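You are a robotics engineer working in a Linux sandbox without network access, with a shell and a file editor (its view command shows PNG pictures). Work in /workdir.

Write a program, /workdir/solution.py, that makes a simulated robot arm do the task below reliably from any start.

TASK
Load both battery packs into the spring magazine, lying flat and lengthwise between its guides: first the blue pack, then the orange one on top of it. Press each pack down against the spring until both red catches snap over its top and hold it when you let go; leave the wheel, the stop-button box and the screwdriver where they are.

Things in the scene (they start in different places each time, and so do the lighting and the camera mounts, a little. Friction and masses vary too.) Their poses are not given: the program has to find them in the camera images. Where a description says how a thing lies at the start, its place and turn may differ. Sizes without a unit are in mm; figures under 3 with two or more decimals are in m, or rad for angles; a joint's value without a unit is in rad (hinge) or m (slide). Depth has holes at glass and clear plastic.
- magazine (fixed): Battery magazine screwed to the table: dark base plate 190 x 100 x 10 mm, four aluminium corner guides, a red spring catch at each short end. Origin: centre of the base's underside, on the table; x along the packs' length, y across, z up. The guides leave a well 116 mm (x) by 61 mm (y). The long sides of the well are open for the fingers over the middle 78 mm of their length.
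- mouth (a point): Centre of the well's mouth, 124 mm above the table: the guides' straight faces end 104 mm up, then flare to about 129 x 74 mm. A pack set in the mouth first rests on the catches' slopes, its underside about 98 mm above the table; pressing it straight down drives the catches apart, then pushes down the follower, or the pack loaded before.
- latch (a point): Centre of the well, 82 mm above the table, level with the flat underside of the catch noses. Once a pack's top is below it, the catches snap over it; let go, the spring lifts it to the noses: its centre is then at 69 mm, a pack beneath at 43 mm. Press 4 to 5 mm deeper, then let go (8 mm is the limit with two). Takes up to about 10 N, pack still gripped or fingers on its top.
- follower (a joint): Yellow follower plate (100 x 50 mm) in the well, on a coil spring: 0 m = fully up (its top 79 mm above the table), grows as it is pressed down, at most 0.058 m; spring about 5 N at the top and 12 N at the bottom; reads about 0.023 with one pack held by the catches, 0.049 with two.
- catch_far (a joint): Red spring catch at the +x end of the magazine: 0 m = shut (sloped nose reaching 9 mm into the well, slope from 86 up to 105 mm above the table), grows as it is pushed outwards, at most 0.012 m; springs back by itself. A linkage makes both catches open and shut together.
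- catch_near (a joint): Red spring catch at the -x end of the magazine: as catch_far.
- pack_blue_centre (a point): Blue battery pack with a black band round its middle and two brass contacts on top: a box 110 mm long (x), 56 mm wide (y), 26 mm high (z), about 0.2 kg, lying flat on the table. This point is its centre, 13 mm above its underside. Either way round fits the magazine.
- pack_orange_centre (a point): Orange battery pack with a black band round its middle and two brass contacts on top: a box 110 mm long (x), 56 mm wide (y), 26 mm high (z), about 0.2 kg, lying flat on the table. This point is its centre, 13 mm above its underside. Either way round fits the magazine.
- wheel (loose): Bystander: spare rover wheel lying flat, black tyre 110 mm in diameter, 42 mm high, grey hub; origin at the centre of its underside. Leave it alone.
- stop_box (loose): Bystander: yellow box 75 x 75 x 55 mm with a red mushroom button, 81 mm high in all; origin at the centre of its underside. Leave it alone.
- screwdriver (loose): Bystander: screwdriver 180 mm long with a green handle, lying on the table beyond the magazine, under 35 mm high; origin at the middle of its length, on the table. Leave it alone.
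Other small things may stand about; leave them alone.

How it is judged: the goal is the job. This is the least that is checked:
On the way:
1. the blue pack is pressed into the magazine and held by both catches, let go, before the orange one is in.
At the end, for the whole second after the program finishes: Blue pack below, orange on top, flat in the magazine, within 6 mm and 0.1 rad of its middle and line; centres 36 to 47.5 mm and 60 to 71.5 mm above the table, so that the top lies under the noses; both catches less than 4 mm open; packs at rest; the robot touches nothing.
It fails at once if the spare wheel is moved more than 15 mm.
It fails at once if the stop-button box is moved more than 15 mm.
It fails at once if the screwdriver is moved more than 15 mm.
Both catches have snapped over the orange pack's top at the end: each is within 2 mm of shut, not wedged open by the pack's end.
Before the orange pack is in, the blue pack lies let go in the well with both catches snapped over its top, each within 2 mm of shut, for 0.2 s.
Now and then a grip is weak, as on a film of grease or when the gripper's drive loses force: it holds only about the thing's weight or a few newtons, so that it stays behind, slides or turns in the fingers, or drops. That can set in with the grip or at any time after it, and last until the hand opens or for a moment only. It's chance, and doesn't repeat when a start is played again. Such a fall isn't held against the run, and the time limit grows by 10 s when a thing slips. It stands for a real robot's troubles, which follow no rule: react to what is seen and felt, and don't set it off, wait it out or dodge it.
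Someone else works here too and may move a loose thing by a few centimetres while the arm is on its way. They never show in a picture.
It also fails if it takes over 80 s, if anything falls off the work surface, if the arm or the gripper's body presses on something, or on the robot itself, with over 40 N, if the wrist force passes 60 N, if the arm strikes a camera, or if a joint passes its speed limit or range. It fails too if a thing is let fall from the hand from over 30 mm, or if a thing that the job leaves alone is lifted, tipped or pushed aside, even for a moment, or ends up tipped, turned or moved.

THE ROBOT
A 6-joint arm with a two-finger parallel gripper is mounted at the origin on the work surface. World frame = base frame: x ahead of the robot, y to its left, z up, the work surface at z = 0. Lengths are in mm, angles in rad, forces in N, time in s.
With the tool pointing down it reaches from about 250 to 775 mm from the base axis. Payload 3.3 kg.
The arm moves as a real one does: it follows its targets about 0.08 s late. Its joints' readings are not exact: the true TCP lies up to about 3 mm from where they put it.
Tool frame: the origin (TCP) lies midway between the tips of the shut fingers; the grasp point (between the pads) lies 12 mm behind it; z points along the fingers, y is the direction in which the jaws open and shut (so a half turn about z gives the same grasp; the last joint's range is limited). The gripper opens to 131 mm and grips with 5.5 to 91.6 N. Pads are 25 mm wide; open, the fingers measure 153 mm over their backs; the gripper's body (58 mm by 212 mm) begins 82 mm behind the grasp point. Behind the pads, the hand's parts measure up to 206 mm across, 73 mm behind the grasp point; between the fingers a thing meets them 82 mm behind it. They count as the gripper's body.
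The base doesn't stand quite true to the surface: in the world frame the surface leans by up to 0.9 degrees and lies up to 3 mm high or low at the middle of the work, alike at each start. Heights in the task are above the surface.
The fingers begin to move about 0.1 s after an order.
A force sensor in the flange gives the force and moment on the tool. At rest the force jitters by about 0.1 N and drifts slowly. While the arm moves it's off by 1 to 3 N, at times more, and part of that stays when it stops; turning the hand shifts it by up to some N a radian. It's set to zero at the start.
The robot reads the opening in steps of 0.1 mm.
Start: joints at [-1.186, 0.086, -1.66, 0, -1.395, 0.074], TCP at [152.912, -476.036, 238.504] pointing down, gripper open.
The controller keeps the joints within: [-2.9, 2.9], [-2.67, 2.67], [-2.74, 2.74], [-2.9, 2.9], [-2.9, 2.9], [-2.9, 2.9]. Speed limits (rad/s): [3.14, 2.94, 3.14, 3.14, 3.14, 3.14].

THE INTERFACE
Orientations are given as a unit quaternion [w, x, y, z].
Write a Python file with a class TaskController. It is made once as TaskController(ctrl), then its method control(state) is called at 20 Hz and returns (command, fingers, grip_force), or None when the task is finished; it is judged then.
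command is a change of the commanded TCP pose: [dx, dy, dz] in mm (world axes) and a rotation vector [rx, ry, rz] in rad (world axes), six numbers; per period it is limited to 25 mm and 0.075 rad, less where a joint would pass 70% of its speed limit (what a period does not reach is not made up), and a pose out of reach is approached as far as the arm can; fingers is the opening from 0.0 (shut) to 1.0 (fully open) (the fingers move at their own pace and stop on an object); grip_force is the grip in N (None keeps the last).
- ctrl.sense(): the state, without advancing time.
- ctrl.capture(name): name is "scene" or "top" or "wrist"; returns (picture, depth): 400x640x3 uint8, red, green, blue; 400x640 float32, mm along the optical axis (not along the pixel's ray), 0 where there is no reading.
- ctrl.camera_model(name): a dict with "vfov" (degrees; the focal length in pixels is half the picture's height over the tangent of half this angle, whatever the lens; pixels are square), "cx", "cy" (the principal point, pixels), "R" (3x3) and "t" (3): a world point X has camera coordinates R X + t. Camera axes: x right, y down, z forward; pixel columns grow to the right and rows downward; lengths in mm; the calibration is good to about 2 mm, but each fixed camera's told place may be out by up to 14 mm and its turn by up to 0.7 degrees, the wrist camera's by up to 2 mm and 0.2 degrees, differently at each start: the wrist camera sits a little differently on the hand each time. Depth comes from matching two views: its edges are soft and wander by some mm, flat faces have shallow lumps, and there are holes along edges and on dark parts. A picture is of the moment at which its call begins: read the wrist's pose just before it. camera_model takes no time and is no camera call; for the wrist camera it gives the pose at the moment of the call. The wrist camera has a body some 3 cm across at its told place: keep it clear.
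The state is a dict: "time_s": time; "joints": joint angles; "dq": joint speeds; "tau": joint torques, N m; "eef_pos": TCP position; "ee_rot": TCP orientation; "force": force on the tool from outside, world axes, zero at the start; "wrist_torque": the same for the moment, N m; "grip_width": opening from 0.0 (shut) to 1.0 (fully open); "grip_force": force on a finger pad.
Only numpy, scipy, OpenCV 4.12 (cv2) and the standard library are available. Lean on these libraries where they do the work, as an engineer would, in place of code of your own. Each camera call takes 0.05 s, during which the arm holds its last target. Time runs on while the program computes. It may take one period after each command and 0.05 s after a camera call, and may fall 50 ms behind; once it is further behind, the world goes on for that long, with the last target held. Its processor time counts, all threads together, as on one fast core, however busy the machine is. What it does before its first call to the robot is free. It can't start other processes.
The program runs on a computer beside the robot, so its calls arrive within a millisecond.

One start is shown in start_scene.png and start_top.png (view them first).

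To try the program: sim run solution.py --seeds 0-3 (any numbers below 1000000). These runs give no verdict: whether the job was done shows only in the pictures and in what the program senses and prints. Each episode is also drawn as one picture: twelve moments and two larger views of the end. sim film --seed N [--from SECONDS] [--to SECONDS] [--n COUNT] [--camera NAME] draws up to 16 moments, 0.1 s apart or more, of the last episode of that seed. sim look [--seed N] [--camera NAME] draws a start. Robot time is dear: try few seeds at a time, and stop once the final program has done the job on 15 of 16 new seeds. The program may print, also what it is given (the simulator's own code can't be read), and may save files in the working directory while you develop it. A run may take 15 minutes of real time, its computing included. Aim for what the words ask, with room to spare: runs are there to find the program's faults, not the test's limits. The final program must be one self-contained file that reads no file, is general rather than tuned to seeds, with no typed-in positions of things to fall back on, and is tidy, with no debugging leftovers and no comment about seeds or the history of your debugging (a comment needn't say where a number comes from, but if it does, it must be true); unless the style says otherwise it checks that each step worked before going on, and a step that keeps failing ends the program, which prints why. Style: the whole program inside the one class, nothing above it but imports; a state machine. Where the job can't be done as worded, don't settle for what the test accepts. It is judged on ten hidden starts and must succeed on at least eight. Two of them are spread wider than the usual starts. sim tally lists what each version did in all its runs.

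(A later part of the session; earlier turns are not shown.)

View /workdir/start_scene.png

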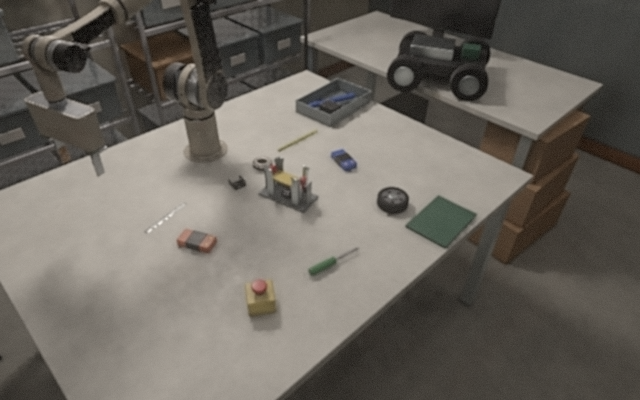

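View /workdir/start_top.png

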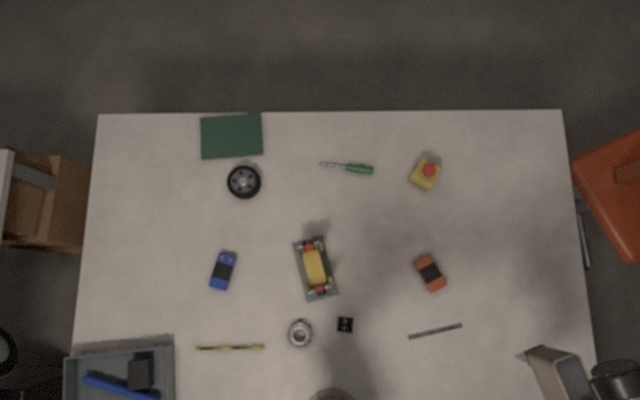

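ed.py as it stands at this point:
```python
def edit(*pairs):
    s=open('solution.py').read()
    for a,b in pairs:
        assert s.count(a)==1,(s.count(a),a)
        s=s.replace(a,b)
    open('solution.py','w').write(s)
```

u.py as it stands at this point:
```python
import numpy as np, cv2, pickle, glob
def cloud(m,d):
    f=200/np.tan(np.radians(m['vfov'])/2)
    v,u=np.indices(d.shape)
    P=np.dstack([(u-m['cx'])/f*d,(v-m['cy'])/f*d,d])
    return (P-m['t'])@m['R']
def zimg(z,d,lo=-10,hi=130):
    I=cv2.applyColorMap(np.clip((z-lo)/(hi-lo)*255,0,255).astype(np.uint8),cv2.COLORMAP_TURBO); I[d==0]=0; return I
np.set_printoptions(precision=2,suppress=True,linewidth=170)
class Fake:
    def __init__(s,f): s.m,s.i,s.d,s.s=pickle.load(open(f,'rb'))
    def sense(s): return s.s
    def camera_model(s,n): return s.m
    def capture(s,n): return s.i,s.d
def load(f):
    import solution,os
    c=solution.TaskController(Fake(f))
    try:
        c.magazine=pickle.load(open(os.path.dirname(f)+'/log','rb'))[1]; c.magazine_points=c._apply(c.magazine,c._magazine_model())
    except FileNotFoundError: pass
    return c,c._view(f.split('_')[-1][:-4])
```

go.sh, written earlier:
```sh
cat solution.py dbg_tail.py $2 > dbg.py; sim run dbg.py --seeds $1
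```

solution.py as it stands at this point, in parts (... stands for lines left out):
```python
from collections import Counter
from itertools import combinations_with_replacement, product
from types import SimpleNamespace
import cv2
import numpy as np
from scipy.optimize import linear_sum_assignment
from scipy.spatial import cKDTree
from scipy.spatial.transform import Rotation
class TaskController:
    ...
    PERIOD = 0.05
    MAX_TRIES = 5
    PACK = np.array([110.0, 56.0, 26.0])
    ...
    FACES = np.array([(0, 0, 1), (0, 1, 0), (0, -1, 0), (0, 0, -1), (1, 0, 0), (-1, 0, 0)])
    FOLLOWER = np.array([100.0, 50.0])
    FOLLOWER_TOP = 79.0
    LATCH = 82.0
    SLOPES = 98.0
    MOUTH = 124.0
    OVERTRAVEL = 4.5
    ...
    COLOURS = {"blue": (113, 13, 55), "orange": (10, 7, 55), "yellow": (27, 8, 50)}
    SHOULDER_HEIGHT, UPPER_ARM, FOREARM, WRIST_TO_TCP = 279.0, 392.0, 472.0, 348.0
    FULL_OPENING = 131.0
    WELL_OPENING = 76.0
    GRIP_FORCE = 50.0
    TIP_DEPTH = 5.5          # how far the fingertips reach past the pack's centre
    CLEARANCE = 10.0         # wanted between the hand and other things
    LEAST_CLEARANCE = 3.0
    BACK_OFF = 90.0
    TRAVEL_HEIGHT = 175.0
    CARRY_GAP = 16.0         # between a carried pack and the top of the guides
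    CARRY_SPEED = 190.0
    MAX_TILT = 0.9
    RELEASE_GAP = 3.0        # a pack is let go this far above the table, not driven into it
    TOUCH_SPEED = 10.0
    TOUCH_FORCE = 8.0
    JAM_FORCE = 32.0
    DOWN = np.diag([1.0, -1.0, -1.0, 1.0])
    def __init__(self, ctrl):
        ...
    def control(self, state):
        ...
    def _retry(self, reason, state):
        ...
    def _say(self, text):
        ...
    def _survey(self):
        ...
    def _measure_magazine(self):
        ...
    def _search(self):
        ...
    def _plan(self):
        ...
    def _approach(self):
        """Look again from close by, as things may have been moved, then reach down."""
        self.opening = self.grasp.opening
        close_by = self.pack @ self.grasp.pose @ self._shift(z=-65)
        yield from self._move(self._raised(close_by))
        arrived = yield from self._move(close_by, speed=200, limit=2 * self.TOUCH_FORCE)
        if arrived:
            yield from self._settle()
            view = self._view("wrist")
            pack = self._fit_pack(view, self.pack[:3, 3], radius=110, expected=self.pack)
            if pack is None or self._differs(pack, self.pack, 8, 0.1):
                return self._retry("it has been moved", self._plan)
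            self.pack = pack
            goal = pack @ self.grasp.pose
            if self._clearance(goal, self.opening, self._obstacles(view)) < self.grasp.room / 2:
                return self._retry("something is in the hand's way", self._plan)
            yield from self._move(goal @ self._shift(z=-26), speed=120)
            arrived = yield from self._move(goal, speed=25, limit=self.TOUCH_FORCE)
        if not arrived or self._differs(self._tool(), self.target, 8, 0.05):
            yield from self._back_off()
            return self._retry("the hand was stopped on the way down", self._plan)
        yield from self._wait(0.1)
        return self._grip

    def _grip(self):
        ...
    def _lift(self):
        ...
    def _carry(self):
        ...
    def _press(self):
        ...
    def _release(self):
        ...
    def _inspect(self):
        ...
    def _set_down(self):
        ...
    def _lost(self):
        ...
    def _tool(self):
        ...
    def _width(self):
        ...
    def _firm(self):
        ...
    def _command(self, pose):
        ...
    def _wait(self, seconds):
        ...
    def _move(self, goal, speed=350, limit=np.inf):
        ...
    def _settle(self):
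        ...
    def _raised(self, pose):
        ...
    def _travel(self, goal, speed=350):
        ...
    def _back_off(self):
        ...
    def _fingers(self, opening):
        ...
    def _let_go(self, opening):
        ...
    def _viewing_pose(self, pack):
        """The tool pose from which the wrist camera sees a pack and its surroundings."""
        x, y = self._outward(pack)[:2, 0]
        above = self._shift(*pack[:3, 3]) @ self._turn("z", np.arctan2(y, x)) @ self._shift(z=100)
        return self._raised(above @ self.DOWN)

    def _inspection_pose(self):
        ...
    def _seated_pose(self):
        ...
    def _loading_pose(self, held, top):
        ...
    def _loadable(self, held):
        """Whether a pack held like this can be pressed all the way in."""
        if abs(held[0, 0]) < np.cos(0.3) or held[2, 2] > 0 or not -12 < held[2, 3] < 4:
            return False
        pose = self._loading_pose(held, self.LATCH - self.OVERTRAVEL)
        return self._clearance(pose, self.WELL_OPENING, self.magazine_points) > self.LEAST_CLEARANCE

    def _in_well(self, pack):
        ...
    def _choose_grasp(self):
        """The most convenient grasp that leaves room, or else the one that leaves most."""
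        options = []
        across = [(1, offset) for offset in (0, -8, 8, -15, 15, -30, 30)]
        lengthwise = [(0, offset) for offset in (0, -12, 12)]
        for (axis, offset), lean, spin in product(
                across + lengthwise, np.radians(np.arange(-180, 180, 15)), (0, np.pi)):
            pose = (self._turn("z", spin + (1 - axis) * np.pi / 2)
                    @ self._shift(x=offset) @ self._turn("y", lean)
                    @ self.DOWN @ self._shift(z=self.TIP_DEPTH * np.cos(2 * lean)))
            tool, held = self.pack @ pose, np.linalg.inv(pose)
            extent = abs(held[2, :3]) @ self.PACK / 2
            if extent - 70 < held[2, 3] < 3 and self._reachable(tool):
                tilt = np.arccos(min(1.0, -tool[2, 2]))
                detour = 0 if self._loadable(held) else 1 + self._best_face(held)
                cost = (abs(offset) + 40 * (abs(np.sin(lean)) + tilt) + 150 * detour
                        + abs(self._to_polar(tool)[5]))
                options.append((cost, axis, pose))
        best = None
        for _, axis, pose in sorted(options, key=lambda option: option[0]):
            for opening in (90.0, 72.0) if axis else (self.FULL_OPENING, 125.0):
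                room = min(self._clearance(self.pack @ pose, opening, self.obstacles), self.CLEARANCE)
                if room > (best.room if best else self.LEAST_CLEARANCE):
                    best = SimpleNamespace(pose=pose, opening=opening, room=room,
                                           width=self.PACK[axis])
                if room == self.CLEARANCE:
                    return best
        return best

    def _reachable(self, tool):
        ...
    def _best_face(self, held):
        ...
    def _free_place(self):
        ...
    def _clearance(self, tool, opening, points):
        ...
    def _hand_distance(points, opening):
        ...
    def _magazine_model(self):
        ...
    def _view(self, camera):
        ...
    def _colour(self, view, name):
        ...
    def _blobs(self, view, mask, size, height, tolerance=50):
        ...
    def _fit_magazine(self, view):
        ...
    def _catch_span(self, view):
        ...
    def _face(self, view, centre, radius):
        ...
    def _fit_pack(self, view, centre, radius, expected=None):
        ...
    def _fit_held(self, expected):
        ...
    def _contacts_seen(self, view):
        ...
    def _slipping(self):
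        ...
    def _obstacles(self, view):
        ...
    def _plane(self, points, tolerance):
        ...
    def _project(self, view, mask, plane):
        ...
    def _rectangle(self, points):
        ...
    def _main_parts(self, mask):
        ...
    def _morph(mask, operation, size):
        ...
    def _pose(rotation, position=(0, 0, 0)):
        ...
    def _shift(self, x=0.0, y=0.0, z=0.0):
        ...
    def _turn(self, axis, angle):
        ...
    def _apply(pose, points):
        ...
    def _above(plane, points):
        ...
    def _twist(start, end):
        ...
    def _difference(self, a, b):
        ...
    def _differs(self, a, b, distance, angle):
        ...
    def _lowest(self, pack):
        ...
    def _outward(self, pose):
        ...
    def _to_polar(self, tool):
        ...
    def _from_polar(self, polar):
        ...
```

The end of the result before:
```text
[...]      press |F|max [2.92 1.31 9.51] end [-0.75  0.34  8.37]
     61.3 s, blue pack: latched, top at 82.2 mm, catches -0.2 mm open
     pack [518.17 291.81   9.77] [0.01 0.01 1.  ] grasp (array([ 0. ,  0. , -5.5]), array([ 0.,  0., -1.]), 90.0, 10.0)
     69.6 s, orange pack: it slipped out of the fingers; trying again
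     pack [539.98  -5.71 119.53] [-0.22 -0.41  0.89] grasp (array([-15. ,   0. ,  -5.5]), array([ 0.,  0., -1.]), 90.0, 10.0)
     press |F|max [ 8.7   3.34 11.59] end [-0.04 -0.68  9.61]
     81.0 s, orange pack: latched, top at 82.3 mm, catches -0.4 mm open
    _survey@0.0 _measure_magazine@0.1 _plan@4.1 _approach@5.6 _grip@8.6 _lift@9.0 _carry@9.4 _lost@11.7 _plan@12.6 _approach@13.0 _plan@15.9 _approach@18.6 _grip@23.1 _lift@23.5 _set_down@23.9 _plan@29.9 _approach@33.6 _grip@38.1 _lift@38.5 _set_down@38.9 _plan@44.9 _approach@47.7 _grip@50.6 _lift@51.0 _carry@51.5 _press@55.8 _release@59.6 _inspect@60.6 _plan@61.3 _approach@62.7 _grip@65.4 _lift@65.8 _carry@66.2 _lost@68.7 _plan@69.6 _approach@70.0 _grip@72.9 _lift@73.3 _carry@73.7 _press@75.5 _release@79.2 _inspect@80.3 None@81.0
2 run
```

```bash
cd /workdir; python3 - <<'E'
from ed import edit
edit(
('''        across = [(1, offset) for offset in (0, -8, 8, -15, 15, -30, 30)]
        lengthwise = [(0, offset) for offset in (0, -12, 12)]
        for (axis, offset), lean, spin in product(
                across + lengthwise, np.radians(np.arange(-180, 180, 15)), (0, np.pi)):
            pose = (self._turn("z", spin + (1 - axis) * np.pi / 2)
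                    @ self._shift''','''        jaws_along = (self._turn("z", np.pi / 2), np.eye(4), self._turn("x", np.pi / 2))
        places = [*product([0], (0, -12, 12)), *product([1], (0, -8, 8, -15, 15, -30, 30)),
                  *product([2], (0, -15, 15))]
        for (axis, offset), lean, spin in product(
                places, np.radians(np.arange(-180, 180, 15)), (0, np.pi)):
            pose = (jaws_along[axis] @ self._turn("z", spin)
                    @ self._shift'''),
('''                    @ self.DOWN @ self._shift(z=self.TIP_DEPTH * np.cos(2 * lean)))''','''                    @ self.DOWN @ self._shift(z=self.TIP_DEPTH * np.cos(2 * lean)**2))'''),
("            for opening in (90.0, 72.0) if axis else (self.FULL_OPENING, 125.0):","            for opening in np.minimum(self.PACK[axis] + (34, 16), self.FULL_OPENING):"),
("abs(held[0, 0]) < np.cos(0.3) or held[2, 2] > 0 or","min(abs(held[0, 0]), -held[2, 2]) < np.cos(0.3) or"),
)
from u import *
import time
def near(d,t): return min(glob.glob(d+'/*wrist.pkl'),key=lambda f:abs(float(f.split('/')[-1][:5])-t))
c,v=load(near('d/r89680835715',63.7));c.todo=['orange'];c.pack=c._fit_pack(v,np.array([511,-86,120.]),180);c.obstacles=c._obstacles(v);t=time.time();print(c._choose_grasp(),time.time()-t)
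I=[c.ctrl.i[...,::-1]]
c,v=load(near('d/r89680108056',12.8));p=c._fit_pack(v,np.array([523,-185,12.]),180)
c,v=load(near('d/r89680108056',15.8));q=c._fit_pack(v,p[:3,3],110,p);print(p,q);I.append(c.ctrl.i[...,::-1].copy())
pl,e=c._face(v,p[:3,3],110);I[1][e]=255;print(c._rectangle(c._project(v,e,pl))[1])
cv2.imwrite('m.png',np.hstack(I))
E
```

View /workdir/m.png

```text
namespace(pose=array([[ 1. ,  0. , -0. , -0. ],
       [-0. ,  0. , -1. , -5.5],
       [-0. ,  1. ,  0. ,  0. ],
       [ 0. ,  0. ,  0. ,  1. ]]), opening=np.float64(60.0), room=10.0, width=np.float64(26.0)) 0.09376406669616699
[[   1.     -0.01    0.01  523.26]
 [   0.01    1.      0.01 -185.21]
 [  -0.01   -0.01    1.     12.33]
 [   0.      0.      0.      1.  ]] [[   1.     -0.01    0.    526.26]
 [   0.01    1.      0.03 -187.73]
 [  -0.     -0.03    1.     15.7 ]
 [   0.      0.      0.      1.  ]]
[106.11  53.8 ]
```

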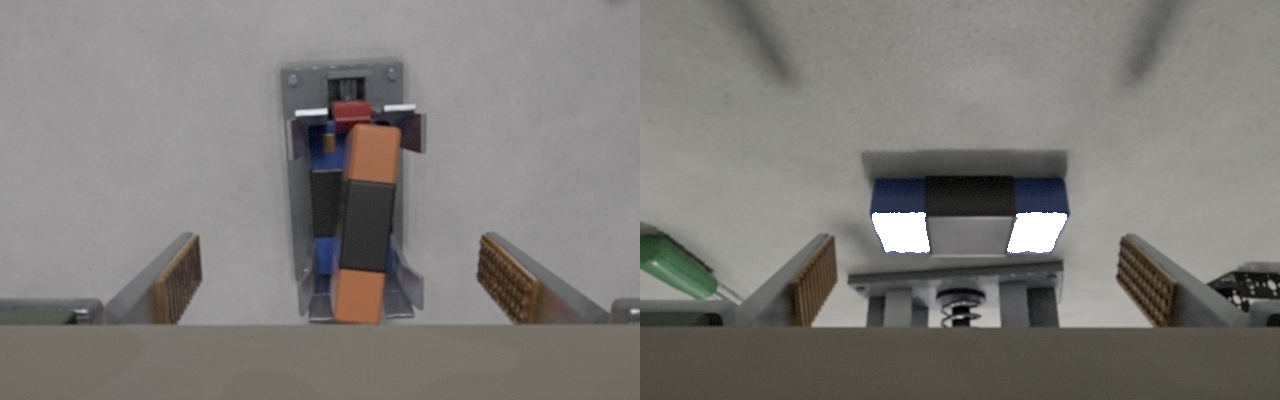

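```bash
cd /workdir; python3 - <<'E'
from ed import edit
edit(
("self.pack, 8, 0.1)","self.pack, 14, 0.15)"),
("""            self.pack = pack
            goal""","""            if self._differs(pack, self.pack, 4, 0.04):
                yield from self._move(pack @ np.linalg.inv(self.pack) @ close_by, speed=60)
            self.pack = pack
            goal"""),
("self._shift(z=100)","self._shift(z=125)"),
("""            pose = (jaws_along[axis] @ self._turn("z", spin)
                    @ self._shift(x=offset) @ self._turn("y", lean)
                    @ self.DOWN @ self._shift(z=self.TIP_DEPTH * np.cos(2 * lean)**2))""",
"""            depth = self.TIP_DEPTH * np.cos(2 * lean)**2  # leaning fingertips dip lower
            pose = (jaws_along[axis] @ self._turn("z", spin) @ self._shift(x=offset)
                    @ self._turn("y", lean) @ self.DOWN @ self._shift(z=depth))"""),
("""            extent = abs(held[2, :3]) @ self.PACK / 2
            if extent - 70 < held[2, 3] < 3 and self""","""            between_pads = held[2, 3] < 3 and self._lowest(held) > -70
            if between_pads and self"""),
)
E
sed -n 1,330p solution.py; awk 'length>100' solution.py
```

```bash
cd /workdir; sim run solution.py --seeds 100-107
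```

```text
from collections import Counter
from itertools import combinations_with_replacement, product
from types import SimpleNamespace

import cv2
import numpy as np
from scipy.optimize import linear_sum_assignment
from scipy.spatial import cKDTree
from scipy.spatial.transform import Rotation


class TaskController:
    """Loads the blue and then the orange pack into the spring magazine.

    A state machine: each state is a generator that yields one arm command per
    period and returns the next state.

        survey -> measure_magazine -> search -> plan -> approach -> grip -> lift
               -> carry -> press -> release -> inspect -> search (next pack) or done

    A pack that is held in a way that cannot be loaded goes through set_down and
    is gripped anew; one that leaves the fingers goes through lost; one that lies
    unlatched in the well is gripped where it is and pressed again.

    Poses are 4x4 matrices; units are mm, rad, N and s. A pack's frame is at its
    centre, with x along its length and z out of the face with the contacts.
    """

    PERIOD = 0.05
    MAX_TRIES = 5

    PACK = np.array([110.0, 56.0, 26.0])
    # Which face of a pack should be up when it is set down, best first.
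    FACES = np.array([(0, 0, 1), (0, 1, 0), (0, -1, 0), (0, 0, -1), (1, 0, 0), (-1, 0, 0)])
    FOLLOWER = np.array([100.0, 50.0])
    FOLLOWER_TOP = 79.0
    LATCH = 82.0
    SLOPES = 98.0
    MOUTH = 124.0
    OVERTRAVEL = 4.5
    # OpenCV hue, its tolerance and the least saturation, with the table balanced to grey.
    COLOURS = {"blue": (113, 13, 55), "orange": (10, 7, 55), "yellow": (27, 8, 50)}

    SHOULDER_HEIGHT, UPPER_ARM, FOREARM, WRIST_TO_TCP = 279.0, 392.0, 472.0, 348.0
    FULL_OPENING = 131.0
    WELL_OPENING = 76.0
    GRIP_FORCE = 50.0
    TIP_DEPTH = 5.5          # how far the fingertips reach past the pack's centre
    CLEARANCE = 10.0         # wanted between the hand and other things
    LEAST_CLEARANCE = 3.0
    BACK_OFF = 90.0
    TRAVEL_HEIGHT = 175.0
    CARRY_GAP = 16.0         # between a carried pack and the top of the guides
    CARRY_SPEED = 190.0
    MAX_TILT = 0.9
    RELEASE_GAP = 3.0        # a pack is let go this far above the table, not driven into it
    TOUCH_SPEED = 10.0
    TOUCH_FORCE = 8.0
    JAM_FORCE = 32.0
    DOWN = np.diag([1.0, -1.0, -1.0, 1.0])

    def __init__(self, ctrl):
        self.ctrl = ctrl
        self.rng = np.random.default_rng(0)
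        self.todo = ["blue", "orange"]
        self.failures = Counter()
        self.sensed = ctrl.sense()
        self.home = self._tool()
        self.target = self._tool()
        self.opening = self.FULL_OPENING
        self.magazine = None         # its pose
        self.magazine_points = None  # its solid parts
        self.catch_span = None       # distance between the shut catches
        self.overview = None         # the top camera's view with the arm out of the way
        self.spot = None             # the rough pose at which to look for the pack
        self.empty_spots = []        # where it was looked for in vain
        self.pack = None             # its pose before it is gripped
        self.obstacles = None        # points on the things around it
        self.grasp = None            # the planned grasp
        self.held = None             # its pose in the tool frame while it is gripped
        self.state = self._survey()

    def control(self, state):
        self.sensed = state
        if self.held is not None and self._width() < self.grasp.width - 5:
            self.state = self._lost()
        while self.state is not None:
            try:
                return next(self.state), self.opening / self.FULL_OPENING, self.GRIP_FORCE
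            except StopIteration as end:
                self.state = end.value() if end.value else None
        return None

    def _retry(self, reason, state):
        """The state that recovers from a failure, or None if that failure keeps coming."""
        self.failures[reason] += 1
        if self.failures[reason] >= self.MAX_TRIES:
            self._say(f"giving up, {self.MAX_TRIES} times: {reason}")
            return None
        self._say(f"{reason}; trying again")
        return state

    def _say(self, text):
        print(f"{self.sensed['time_s']:5.1f} s, {self.todo[0]} pack: {text}")

    # ---------------------------------------------------------------- states

    def _survey(self):
        """Find the magazine roughly, by its follower, in the top camera."""
        yield from self._wait(0.05)
        view = self.overview = self._view("top")
        mask = self._colour(view, "yellow") & (abs(view.height - self.FOLLOWER_TOP) < 15)
        blobs = self._blobs(view, mask, self.FOLLOWER, self.FOLLOWER_TOP)
        if not blobs:
            return self._retry("the magazine is not in sight", self._survey)
        self.magazine = self._outward(blobs[0]) @ self._shift(z=-self.FOLLOWER_TOP)
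        return self._measure_magazine

    def _measure_magazine(self):
        """Refine the magazine's pose with the wrist camera until two looks agree."""
        for _ in range(3):
            yield from self._travel(self._inspection_pose())
            view = self._view("wrist")
            pose = self._fit_magazine(view)
            if pose is None:
                break
            distance, angle = self._difference(pose, self.magazine)
            self.magazine = pose
            self.catch_span = self._catch_span(view)
            if distance < 3 and angle < 0.03 and self.catch_span is not None:
                self.magazine_points = self._apply(pose, self._magazine_model())
                return self._search
        yield from self._travel(self.home)
        return self._retry("the magazine could not be measured", self._survey)

    def _search(self):
        """Find the pack roughly in a fixed camera; with the arm away, accept a poorer match."""
        in_the_way = self._differs(self.target, self.home, 20, 0.2)
        tolerance = 45 if in_the_way else 90
        for camera in ("top", "scene"):
            view = self._view(camera)
            local = self._apply(np.linalg.inv(self.magazine), view.points)
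            catches = (abs(local[..., 0]) < 95) & (abs(local[..., 1]) < 40)
            mask = self._colour(view, self.todo[0]) & (view.height > 10) & ~catches
            for blob in self._blobs(view, mask, self.PACK[:2], self.PACK[2], tolerance):
                if all(np.linalg.norm(blob[:3, 3] - spot) > 50 for spot in self.empty_spots):
                    self.spot = blob
                    return self._plan
        self.empty_spots = []
        if in_the_way:
            yield from self._travel(self.home)
            return self._retry("not in sight past the arm", self._search)
        self.spot = self._seated_pose()
        return self._retry("not in sight on the table", self._plan)

    def _plan(self):
        """Measure the pack and its surroundings from above and choose a grasp."""
        self.opening = self.FULL_OPENING
        centre = self.spot[:3, 3]
        yield from self._travel(self._viewing_pose(self.spot))
        view = self._view("wrist")
        self.pack = self._fit_pack(view, centre, radius=180)
        if self.pack is None:
            self.empty_spots.append(centre)
            return self._retry("not where it was expected", self._search)
        self.empty_spots = []
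        self.spot = self.pack
        self.obstacles = self._obstacles(view)
        if self.failures:  # after a mishap any face may be up
            if self.pack[2, 2] < 0.6:
                aside = self._shift(*140 * self.pack[:2, 2]) @ self._viewing_pose(self.pack)
                yield from self._travel(aside @ self._shift(x=-40))
                view = self._view("wrist")
            if self._contacts_seen(view) != (self._above(self.pack, view.eye) > 0):
                self.pack = self.pack @ self._turn("x", np.pi)
        self.grasp = self._choose_grasp()
        if self.grasp is None:
            return self._retry("no room for the hand around it", self._plan)
        return self._approach

    def _approach(self):
        """Look again from close by, as things may have been moved, then reach down."""
        self.opening = self.grasp.opening
        close_by = self.pack @ self.grasp.pose @ self._shift(z=-65)
        yield from self._move(self._raised(close_by))
        arrived = yield from self._move(close_by, speed=200, limit=2 * self.TOUCH_FORCE)
        if arrived:
            yield from self._settle()
            view = self._view("wrist")
            pack = self._fit_pack(view, self.pack[:3, 3], radius=110, expected=self.pack)
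            if pack is None or self._differs(pack, self.pack, 14, 0.15):
                return self._retry("it has been moved", self._plan)
            if self._differs(pack, self.pack, 4, 0.04):
                yield from self._move(pack @ np.linalg.inv(self.pack) @ close_by, speed=60)
            self.pack = pack
            goal = pack @ self.grasp.pose
            if self._clearance(goal, self.opening, self._obstacles(view)) < self.grasp.room / 2:
                return self._retry("something is in the hand's way", self._plan)
            yield from self._move(goal @ self._shift(z=-26), speed=120)
            arrived = yield from self._move(goal, speed=25, limit=self.TOUCH_FORCE)
        if not arrived or self._differs(self._tool(), self.target, 8, 0.05):
            yield from self._back_off()
            return self._retry("the hand was stopped on the way down", self._plan)
        yield from self._wait(0.1)
        return self._grip

    def _grip(self):
        """Shut the fingers and check by width, force and sight that they hold the pack."""
        yield from self._fingers(0.0)
        held = None
        if self._firm():
            held = self._fit_held(np.linalg.inv(self.grasp.pose))
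        if held is None:
            yield from self._let_go(self.grasp.opening)
            return self._retry("the grip did not take", self._plan)
        self.held = held
        return self._press if self._in_well(self.pack) and self._loadable(held) else self._lift

    def _lift(self):
        """Raise the pack a little and check that it has come along."""
        resting = self._lowest(self._tool() @ self.held)
        yield from self._move(self._shift(z=12) @ self.target, speed=50)
        yield from self._wait(0.1)
        held = self._fit_held(self.held)
        if held is not None:
            if self._firm() and not self._differs(held, self.held, 3, 0.08):
                return self._carry if self._loadable(held) else self._set_down
            gap = max(0.0, self._lowest(self._tool() @ held) - resting - self.RELEASE_GAP)
            yield from self._move(self._shift(z=-gap) @ self.target, self.TOUCH_SPEED,
                                  self.TOUCH_FORCE)
        yield from self._let_go(self.grasp.opening)
        return self._retry("the grip gave way as it was lifted", self._plan)

    def _carry(self):
        """Bring the pack over the mouth and line it up as it now lies in the hand."""
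        top = self.MOUTH + self.CARRY_GAP + self.PACK[2]
        yield from self._travel(self._loading_pose(self.held, top), self.CARRY_SPEED)
        held = self._fit_held(self.held)
        if held is not None:
            self.held = held
        if held is None or not self._loadable(held):
            return self._retry("it has shifted in the fingers", self._set_down)
        yield from self._move(self._loading_pose(held, top - 10), speed=40)
        yield from self._settle()
        return self._press

    def _press(self):
        """Press the pack below the latch, giving way sideways to the guides."""
        goal = self._loading_pose(self.held, self.LATCH - self.OVERTRAVEL)
        axes = self.magazine[:3, :3]
        unloaded = self.sensed["force"]
        give = np.zeros(2)
        periods_down = 0
        for period in range(round(7 / self.PERIOD)):
            offset = (goal[:3, 3] - self.sensed["eef_pos"]) @ axes
            force = (self.sensed["force"] - unloaded) @ axes
            underside = self.LATCH - self.OVERTRAVEL - offset[2] - self.PACK[2]
            if np.linalg.norm(force) > self.JAM_FORCE:
                self._say("it jams")
                break
            if underside < self.SLOPES and period % 6 == 0 and self._slipping():
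                self._say("it slips in the fingers")
                break
            skew = self._twist(self.target, goal)[3:]
            level = np.linalg.norm(skew) < 0.03
            periods_down += level and offset[2] > -0.7
            if periods_down > 6:
                break
            give = np.clip(give + 0.04 * (force[:2] - np.clip(force[:2], -4, 4)), -4, 4)
            sideways = np.clip(0.2 * (offset[:2] + give), -0.6, 0.6)
            centred = np.linalg.norm(offset[:2] + give) < 4
            pace = 1.4 if level and centred and force[2] < self.JAM_FORCE / 2 else 0.3
            step = axes @ np.r_[sideways, np.clip(0.18 * offset[2], -pace, pace)]
            turn = Rotation.from_rotvec(np.clip(skew, -0.015, 0.015))
            yield self._command(self._pose(turn.as_matrix() @ self.target[:3, :3],
                                           self.target[:3, 3] + step))
        return self._release

    def _release(self):
        """Let go of the pack in the well and draw the fingers out."""
        yield from self._let_go(self.WELL_OPENING)
        return self._inspect

    def _inspect(self):
        """Check that the pack lies flat under the noses and that the catches are shut."""
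        self.opening = self.FULL_OPENING
        yield from self._travel(self._inspection_pose())
        view = self._view("wrist")
        seated = self.spot = self._seated_pose()
        pack = self._fit_pack(view, seated[:3, 3], radius=110)
        span = self._catch_span(view)
        if pack is None or span is None:
            return self._retry("it is not seen under the catches", self._plan)
        height = (np.linalg.inv(seated) @ pack)[2, 3]
        catch_opening = (span - self.catch_span) / 2
        if abs(height) > 2.5 or catch_opening > 2 or self._differs(pack, seated, 6, 0.07):
            return self._retry("the catches have not snapped over it", self._plan)
        self._say(f"latched, top at {self.LATCH + height:.1f} mm, "
                  f"catches {catch_opening:.1f} mm open")
        self.todo.pop(0)
        self.failures.clear()
        return self._search if self.todo else None

    def _set_down(self):
        """Put the pack on a free part of the table, to grip it anew."""
        place = self._free_place()
        if place is None:
            self._say("giving up: no free place to set it down")
            return None
        goal = place @ np.linalg.inv(self.held)
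        yield from self._travel(self._shift(z=65) @ goal, self.CARRY_SPEED)
        held = self._fit_held(self.held)
        if held is not None:
            gap = self._lowest(self.target @ held) - self._lowest(place)
            goal = self._shift(z=-gap) @ self.target
            yield from self._move(self._shift(z=10) @ goal, speed=70)
        yield from self._move(self._shift(z=self.RELEASE_GAP) @ goal, self.TOUCH_SPEED,
                              self.TOUCH_FORCE)
        yield from self._let_go(self.FULL_OPENING)
        self.spot = place
        return self._retry("set down for a better grip", self._plan)

    def _lost(self):
        """The pack has left the fingers: let it come to rest and look for it below the hand."""
        self.spot = self._tool() @ self.DOWN
        self.spot[2, 3] = min(self.spot[2, 3], self.LATCH)
        self.held = None
        self.opening = self.grasp.width + 10
        yield self._command(self._shift(z=max(0.0, self._tool()[2, 3] - self.target[2, 3]))
                            @ self.target)
                room = min(self._clearance(self.pack @ pose, opening, self.obstacles), self.CLEARANCE)
        near = view.valid & (np.linalg.norm(view.points - centre.astype(np.float32), axis=2) < radius)
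```

```text
seed 100: ran (31.53 s, 0.23 s of it while the program computed)
  peaks (forces smoothed over 0.04 s; joint_speed as a share of its limit): {'wrist_N': 10.35, 'joint_speed': 0.41}
  printed:
     16.5 s, blue pack: latched, top at 82.2 mm, catches 0.1 mm open
     30.1 s, orange pack: latched, top at 82.2 mm, catches 0.2 mm open
seed 101: ran (33.55 s, 0.2 s of it while the program computed)
  peaks (forces smoothed over 0.04 s; joint_speed as a share of its limit): {'wrist_N': 9.53, 'joint_speed': 0.25}
  printed:
     16.6 s, blue pack: latched, top at 82.2 mm, catches -0.1 mm open
     32.2 s, orange pack: latched, top at 82.2 mm, catches -0.1 mm open
seed 102: ran (29.89 s, 0.29 s of it while the program computed)
  peaks (forces smoothed over 0.04 s; joint_speed as a share of its limit): {'wrist_N': 9.35, 'joint_speed': 0.47}; upsets: ['pack_blue was moved 26 mm at 3.1 s']
  printed:
     15.5 s, blue pack: latched, top at 82.2 mm, catches 0.3 mm open
     28.5 s, orange pack: latched, top at 82.2 mm, catches 0.2 mm open
seed 103: ran (32.99 s, 0.34 s of it while the program computed)
  peaks (forces smoothed over 0.04 s; joint_speed as a share of its limit): {'wrist_N': 9.0, 'joint_speed': 0.34}; upsets: ['pack_blue was moved 18 mm at 3.5 s']
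  printed:
     16.9 s, blue pack: latched, top at 82.2 mm, catches 0.1 mm open
     31.6 s, orange pack: latched, top at 82.2 mm, catches 0.3 mm open
seed 104: ran (38.89 s, 0.89 s of it while the program computed)
  peaks (forces smoothed over 0.04 s; joint_speed as a share of its limit): {'wrist_N': 10.97, 'joint_speed': 0.42}
  printed:
     17.7 s, blue pack: latched, top at 82.2 mm, catches 0.1 mm open
     28.6 s, orange pack: it slips in the fingers
     30.2 s, orange pack: it is not seen under the catches; trying again
     37.5 s, orange pack: latched, top at 82.1 mm, catches 0.5 mm open
seed 105: ran (54.03 s, 0.48 s of it while the program computed)
  peaks (forces smoothed over 0.04 s; joint_speed as a share of its limit): {'wrist_N': 9.62, 'joint_speed': 0.43}; upsets: ['pack_blue was moved 29 mm at 1.5 s']
  printed:
     16.9 s, blue pack: latched, top at 82.3 mm, catches 0.2 mm open
     19.7 s, orange pack: not in sight past the arm; trying again
     32.4 s, orange pack: set down for a better grip; trying again
     39.8 s, orange pack: the grip gave way as it was lifted; trying again
     52.7 s, orange pack: latched, top at 82.3 mm, catches 0.3 mm open
seed 106: ran (34.39 s, 0.34 s of it while the program computed)
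  peaks (forces smoothed over 0.04 s; joint_speed as a share of its limit): {'wrist_N': 8.82, 'joint_speed': 0.36}
  printed:
     17.7 s, blue pack: latched, top at 82.2 mm, catches -0.3 mm open
     33.0 s, orange pack: latched, top at 82.2 mm, catches -0.0 mm open
seed 107: ran (34.76 s, 0.26 s of it while the program computed)
  peaks (forces smoothed over 0.04 s; joint_speed as a share of its limit): {'wrist_N': 9.03, 'joint_speed': 0.3}
  printed:
     18.9 s, blue pack: latched, top at 82.2 mm, catches -0.0 mm open
     33.4 s, orange pack: latched, top at 82.2 mm, catches 0.1 mm open
seed 100 drawn, picture: /workdir/pics/film_32_100.png
seed 101 drawn, picture: /workdir/pics/film_32_101.png
seed 102 drawn, picture: /workdir/pics/film_32_102.png
seed 103 drawn, picture: /workdir/pics/film_32_103.png
seed 104 drawn, picture: /workdir/pics/film_32_104.png
seed 105 drawn, picture: /workdir/pics/film_32_105.png
seed 106 drawn, picture: /workdir/pics/film_32_106.png
seed 107 drawn, picture: /workdir/pics/film_32_107.png
8 run
```

```bash
cd /workdir; sim run solution.py --seeds 108-115 | grep -v drawn; sim tally | tail -20; python3 -c "
import cv2,glob,numpy as np
F=[cv2.imread(glob.glob(f'pics/film_*_{s}.png')[0]) for s in range(100,116)]
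for n,sl in (('m.png',np.s_[675:1060,130:480]),('m2.png',np.s_[760:1120,690:1120])):
  I=[f[sl] for f in F];cv2.imwrite(n,np.vstack([np.hstack(I[i:i+4]) for i in (0,4,8,12)]))
I=[np.hstack([f[30:200,0:300],f[480:650,900:1200]]) for f in F];cv2.imwrite('m3.png',np.vstack([np.hstack(I[i:i+2]) for i in range(0,16,2)]))"
```

View /workdir/m.png

View /workdir/m3.png

```text
seed 108: ran (32.28 s, 0.18 s of it while the program computed)
  peaks (forces smoothed over 0.04 s; joint_speed as a share of its limit): {'wrist_N': 8.39, 'joint_speed': 0.41}; upsets: ['pack_blue was moved 27 mm at 1.1 s']
  printed:
     16.2 s, blue pack: latched, top at 82.2 mm, catches 0.0 mm open
     30.9 s, orange pack: latched, top at 82.2 mm, catches 0.0 mm open
seed 109: ran (31.82 s, 0.42 s of it while the program computed)
  peaks (forces smoothed over 0.04 s; joint_speed as a share of its limit): {'wrist_N': 9.5, 'joint_speed': 0.41}
  printed:
     16.3 s, blue pack: latched, top at 82.2 mm, catches 0.6 mm open
     30.5 s, orange pack: latched, top at 82.3 mm, catches -0.1 mm open
seed 110: ran (32.89 s, 0.29 s of it while the program computed)
  peaks (forces smoothed over 0.04 s; joint_speed as a share of its limit): {'wrist_N': 9.92, 'joint_speed': 0.43}
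  printed:
     17.3 s, blue pack: latched, top at 82.2 mm, catches -0.3 mm open
     31.5 s, orange pack: latched, top at 82.3 mm, catches -0.3 mm open
seed 111: ran (31.87 s, 0.67 s of it while the program computed)
  peaks (forces smoothed over 0.04 s; joint_speed as a share of its limit): {'wrist_N': 12.81, 'joint_speed': 0.42}
  printed:
     17.9 s, blue pack: latched, top at 82.2 mm, catches 0.2 mm open
     30.5 s, orange pack: latched, top at 82.1 mm, catches 0.2 mm open
seed 112: ran (38.74 s, 0.59 s of it while the program computed)
  peaks (forces smoothed over 0.04 s; joint_speed as a share of its limit): {'wrist_N': 11.53, 'joint_speed': 0.42}
  printed:
     22.4 s, blue pack: latched, top at 82.3 mm, catches -0.0 mm open
     37.4 s, orange pack: latched, top at 82.2 mm, catches -0.0 mm open
seed 113: ran (38.63 s, 0.53 s of it while the program computed)
  peaks (forces smoothed over 0.04 s; joint_speed as a share of its limit): {'wrist_N': 12.42, 'joint_speed': 0.36}
  printed:
     17.5 s, blue pack: latched, top at 82.2 mm, catches -0.2 mm open
     24.4 s, orange pack: it slipped out of the fingers; trying again
     37.3 s, orange pack: latched, top at 82.2 mm, catches 0.2 mm open
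seed 114: ran (35.75 s, 0.45 s of it while the program computed)
  peaks (forces smoothed over 0.04 s; joint_speed as a share of its limit): {'wrist_N': 9.06, 'joint_speed': 0.34}
  printed:
     17.7 s, blue pack: latched, top at 82.2 mm, catches -0.2 mm open
     34.4 s, orange pack: latched, top at 82.2 mm, catches -0.1 mm open
seed 115: ran (33.82 s, 0.68 s of it while the program computed)
  peaks (forces smoothed over 0.04 s; joint_speed as a share of its limit): {'wrist_N': 9.65, 'joint_speed': 0.41}
  printed:
     17.3 s, blue pack: latched, top at 82.2 mm, catches 0.1 mm open
     32.5 s, orange pack: latched, top at 82.2 mm, catches 0.0 mm open
8 run
versions 1-3: 3 runs
version 4, dbg.py: 3 runs, on seeds 10-11,13; peak wrist force 12 N, highest fall 0 mm, largest shift of a thing to be left alone 0 mm
version 5, dbg.py: 3 runs, on seeds 10-11,23; peak wrist force 53 N, highest fall 0 mm, largest shift of a thing to be left alone 0 mm
version 6, dbg.py: 6 runs, on seeds 11,20,24,30-32; peak wrist force 12 N, highest fall 0 mm, largest shift of a thing to be left alone 0 mm
version 7, dbg.py: 1 runs, on seeds 33; peak wrist force 31 N, highest fall 0 mm, largest shift of a thing to be left alone 0 mm
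version 8, dbg.py: 1 runs, on seeds 30; peak wrist force 11 N, highest fall 0 mm, largest shift of a thing to be left alone 0 mm
version 9, dbg.py: 1 runs, on seeds 30; peak wrist force 10 N, highest fall 0 mm, largest shift of a thing to be left alone 0 mm
version 10, dbg.py: 1 runs, on seeds 34; peak wrist force 5 N, highest fall 120 mm, largest shift of a thing to be left alone 0 mm
version 11, dbg.py: 1 runs, on seeds 35; peak wrist force 15 N, highest fall 38 mm, largest shift of a thing to be left alone 0 mm
version 12, dbg.py: 1 runs, on seeds 34; peak wrist force 10 N, highest fall 120 mm, largest shift of a thing to be left alone 0 mm
version 13, dbg.py: 1 runs, on seeds 32; peak wrist force 8 N, highest fall 1 mm, largest shift of a thing to be left alone 0 mm
version 14, dbg.py: 2 runs, on seeds 36-37; peak wrist force 12 N, highest fall 36 mm, largest shift of a thing to be left alone 0 mm
version 15, solution.py as it stands: 16 runs, on seeds 100-115; peak wrist force 13 N, highest fall 86 mm, largest shift of a thing to be left alone 0 mm
```

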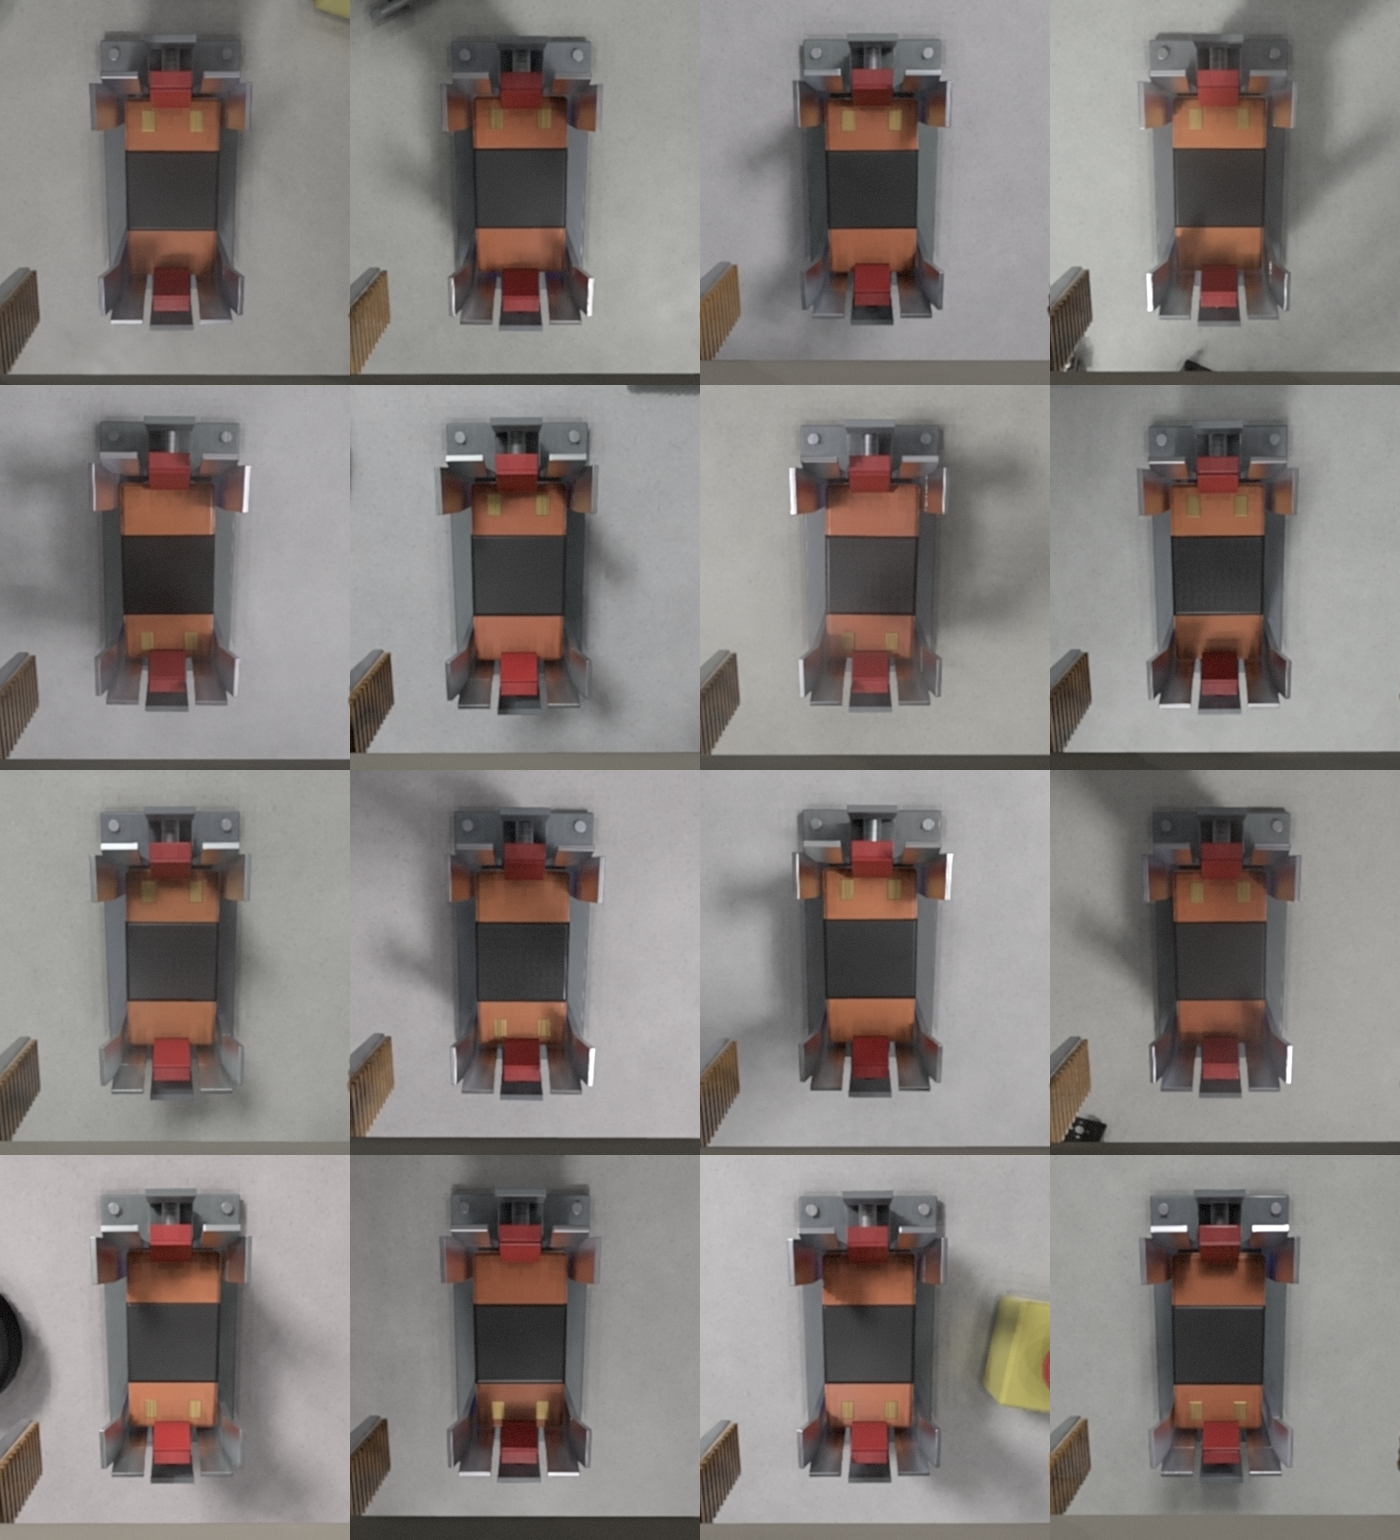

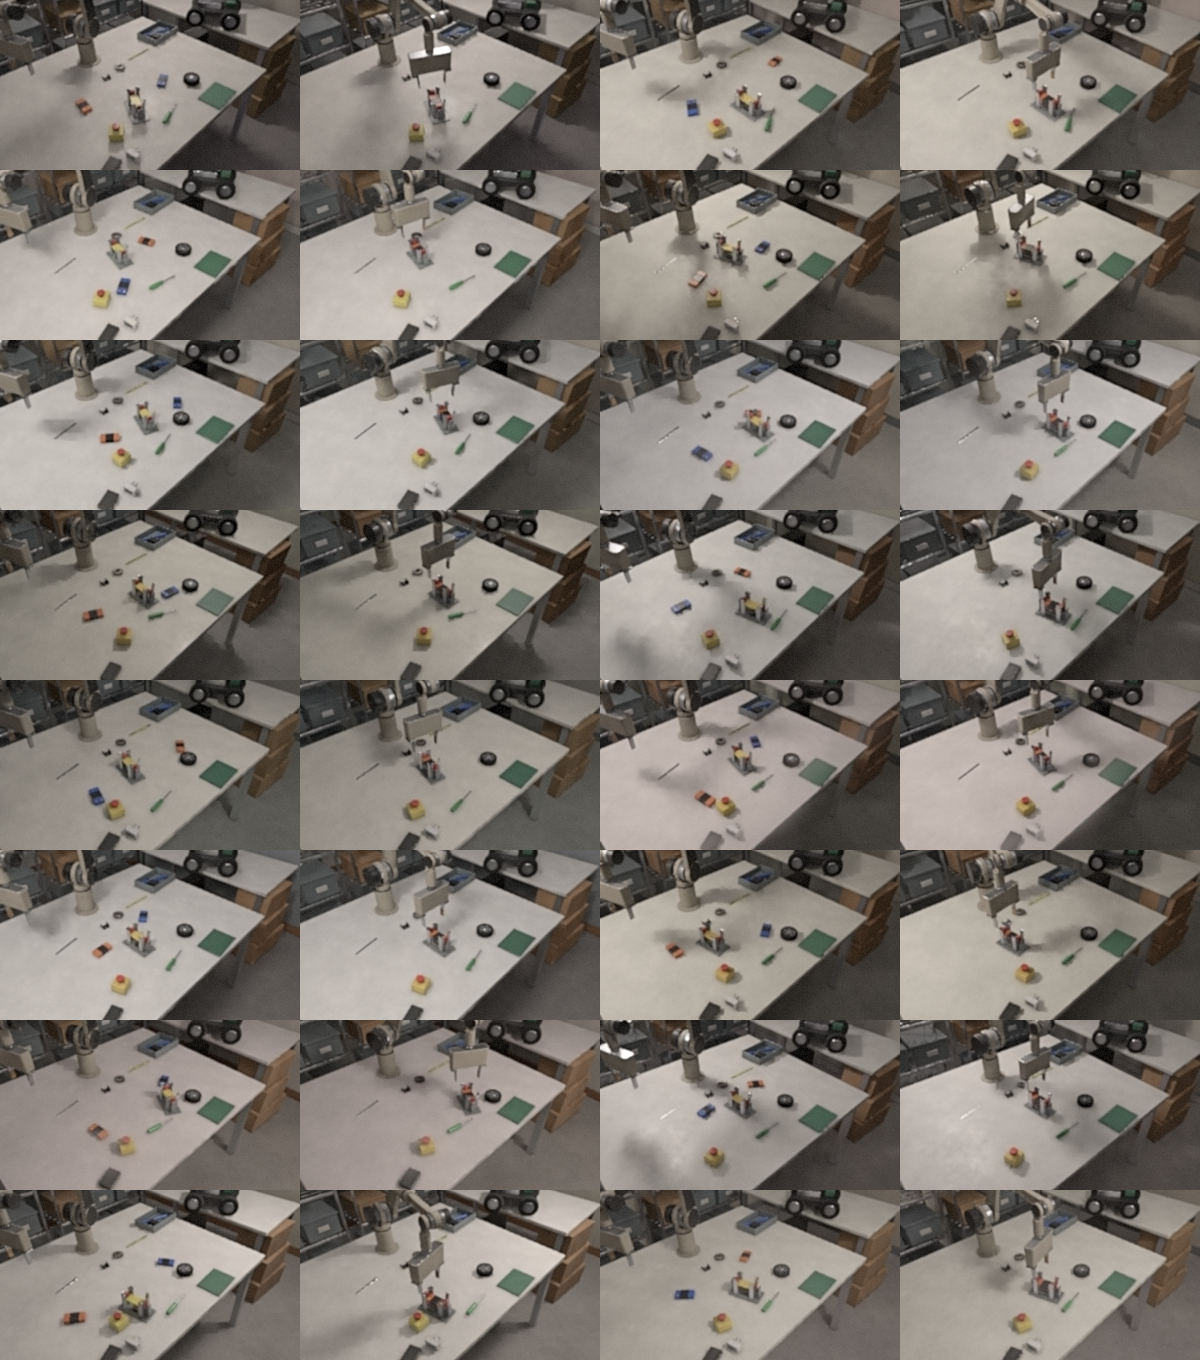

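```bash
cd /workdir; p=$(sim film --seed 113 --from 23.7 --to 24.8 --n 12 --camera wrist | sed 's/picture: //'); cp $p pics/slip.png; mkdir dev; mv d a1.py c?.py dbg*.py ed.py go.sh inj?.py p?.py u.py m*.png dev/; rm -rf __pycache__; ls
```

View /workdir/pics/slip.png

```text
dev
pics
solution.py
start_scene.png
start_top.png
```

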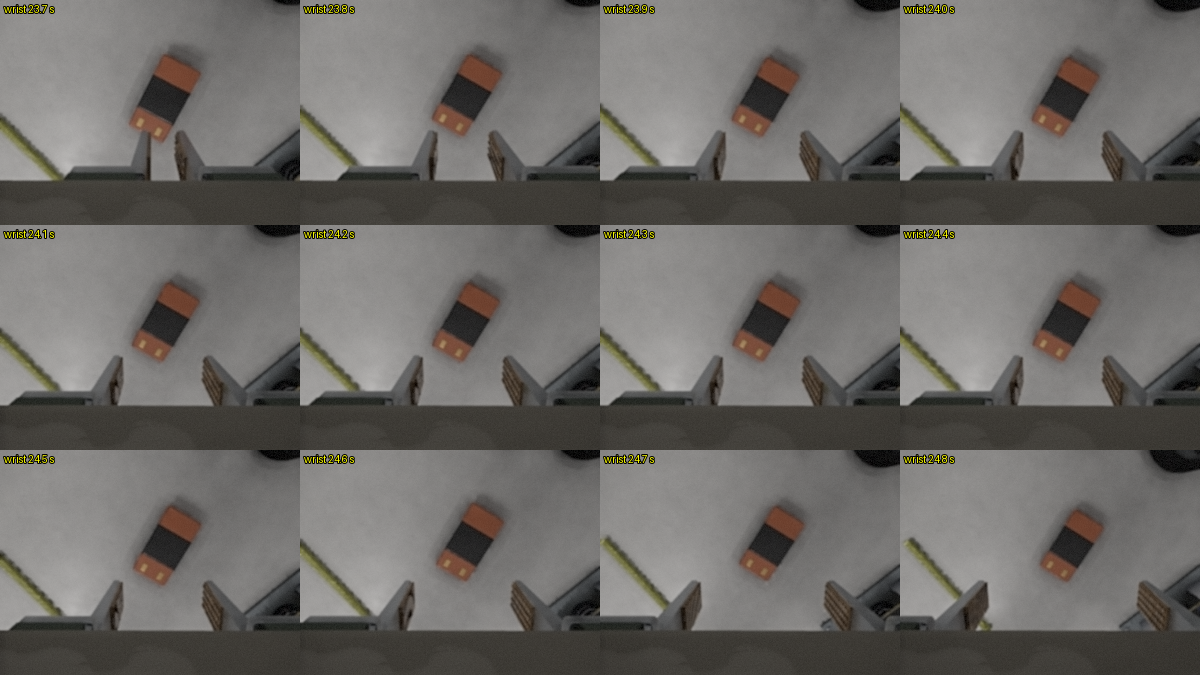

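```bash
cd /workdir; p=$(sim film --seed 113 --from 22.2 --to 23.7 --n 16 --camera wrist | sed 's/picture: //'); cp $p pics/slip.png
```

View /workdir/pics/slip.png

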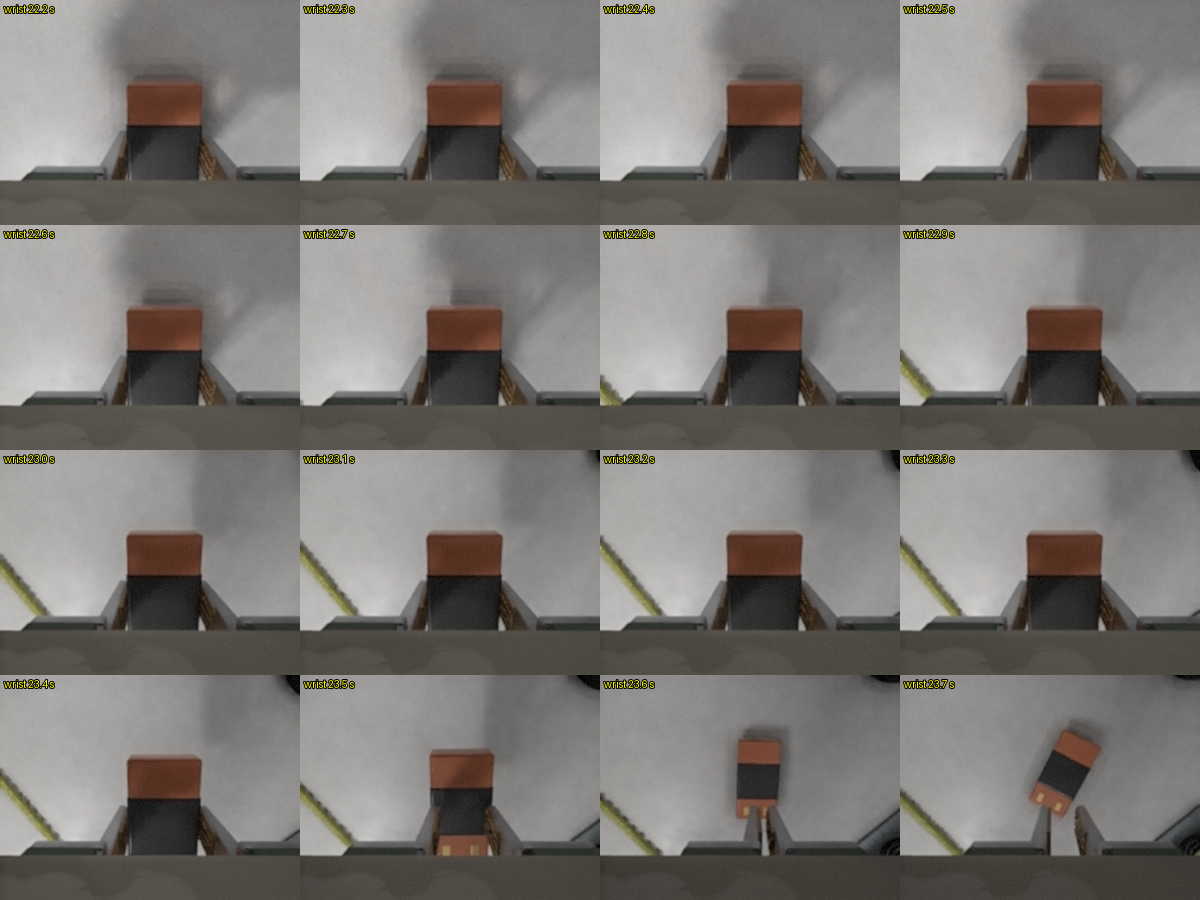

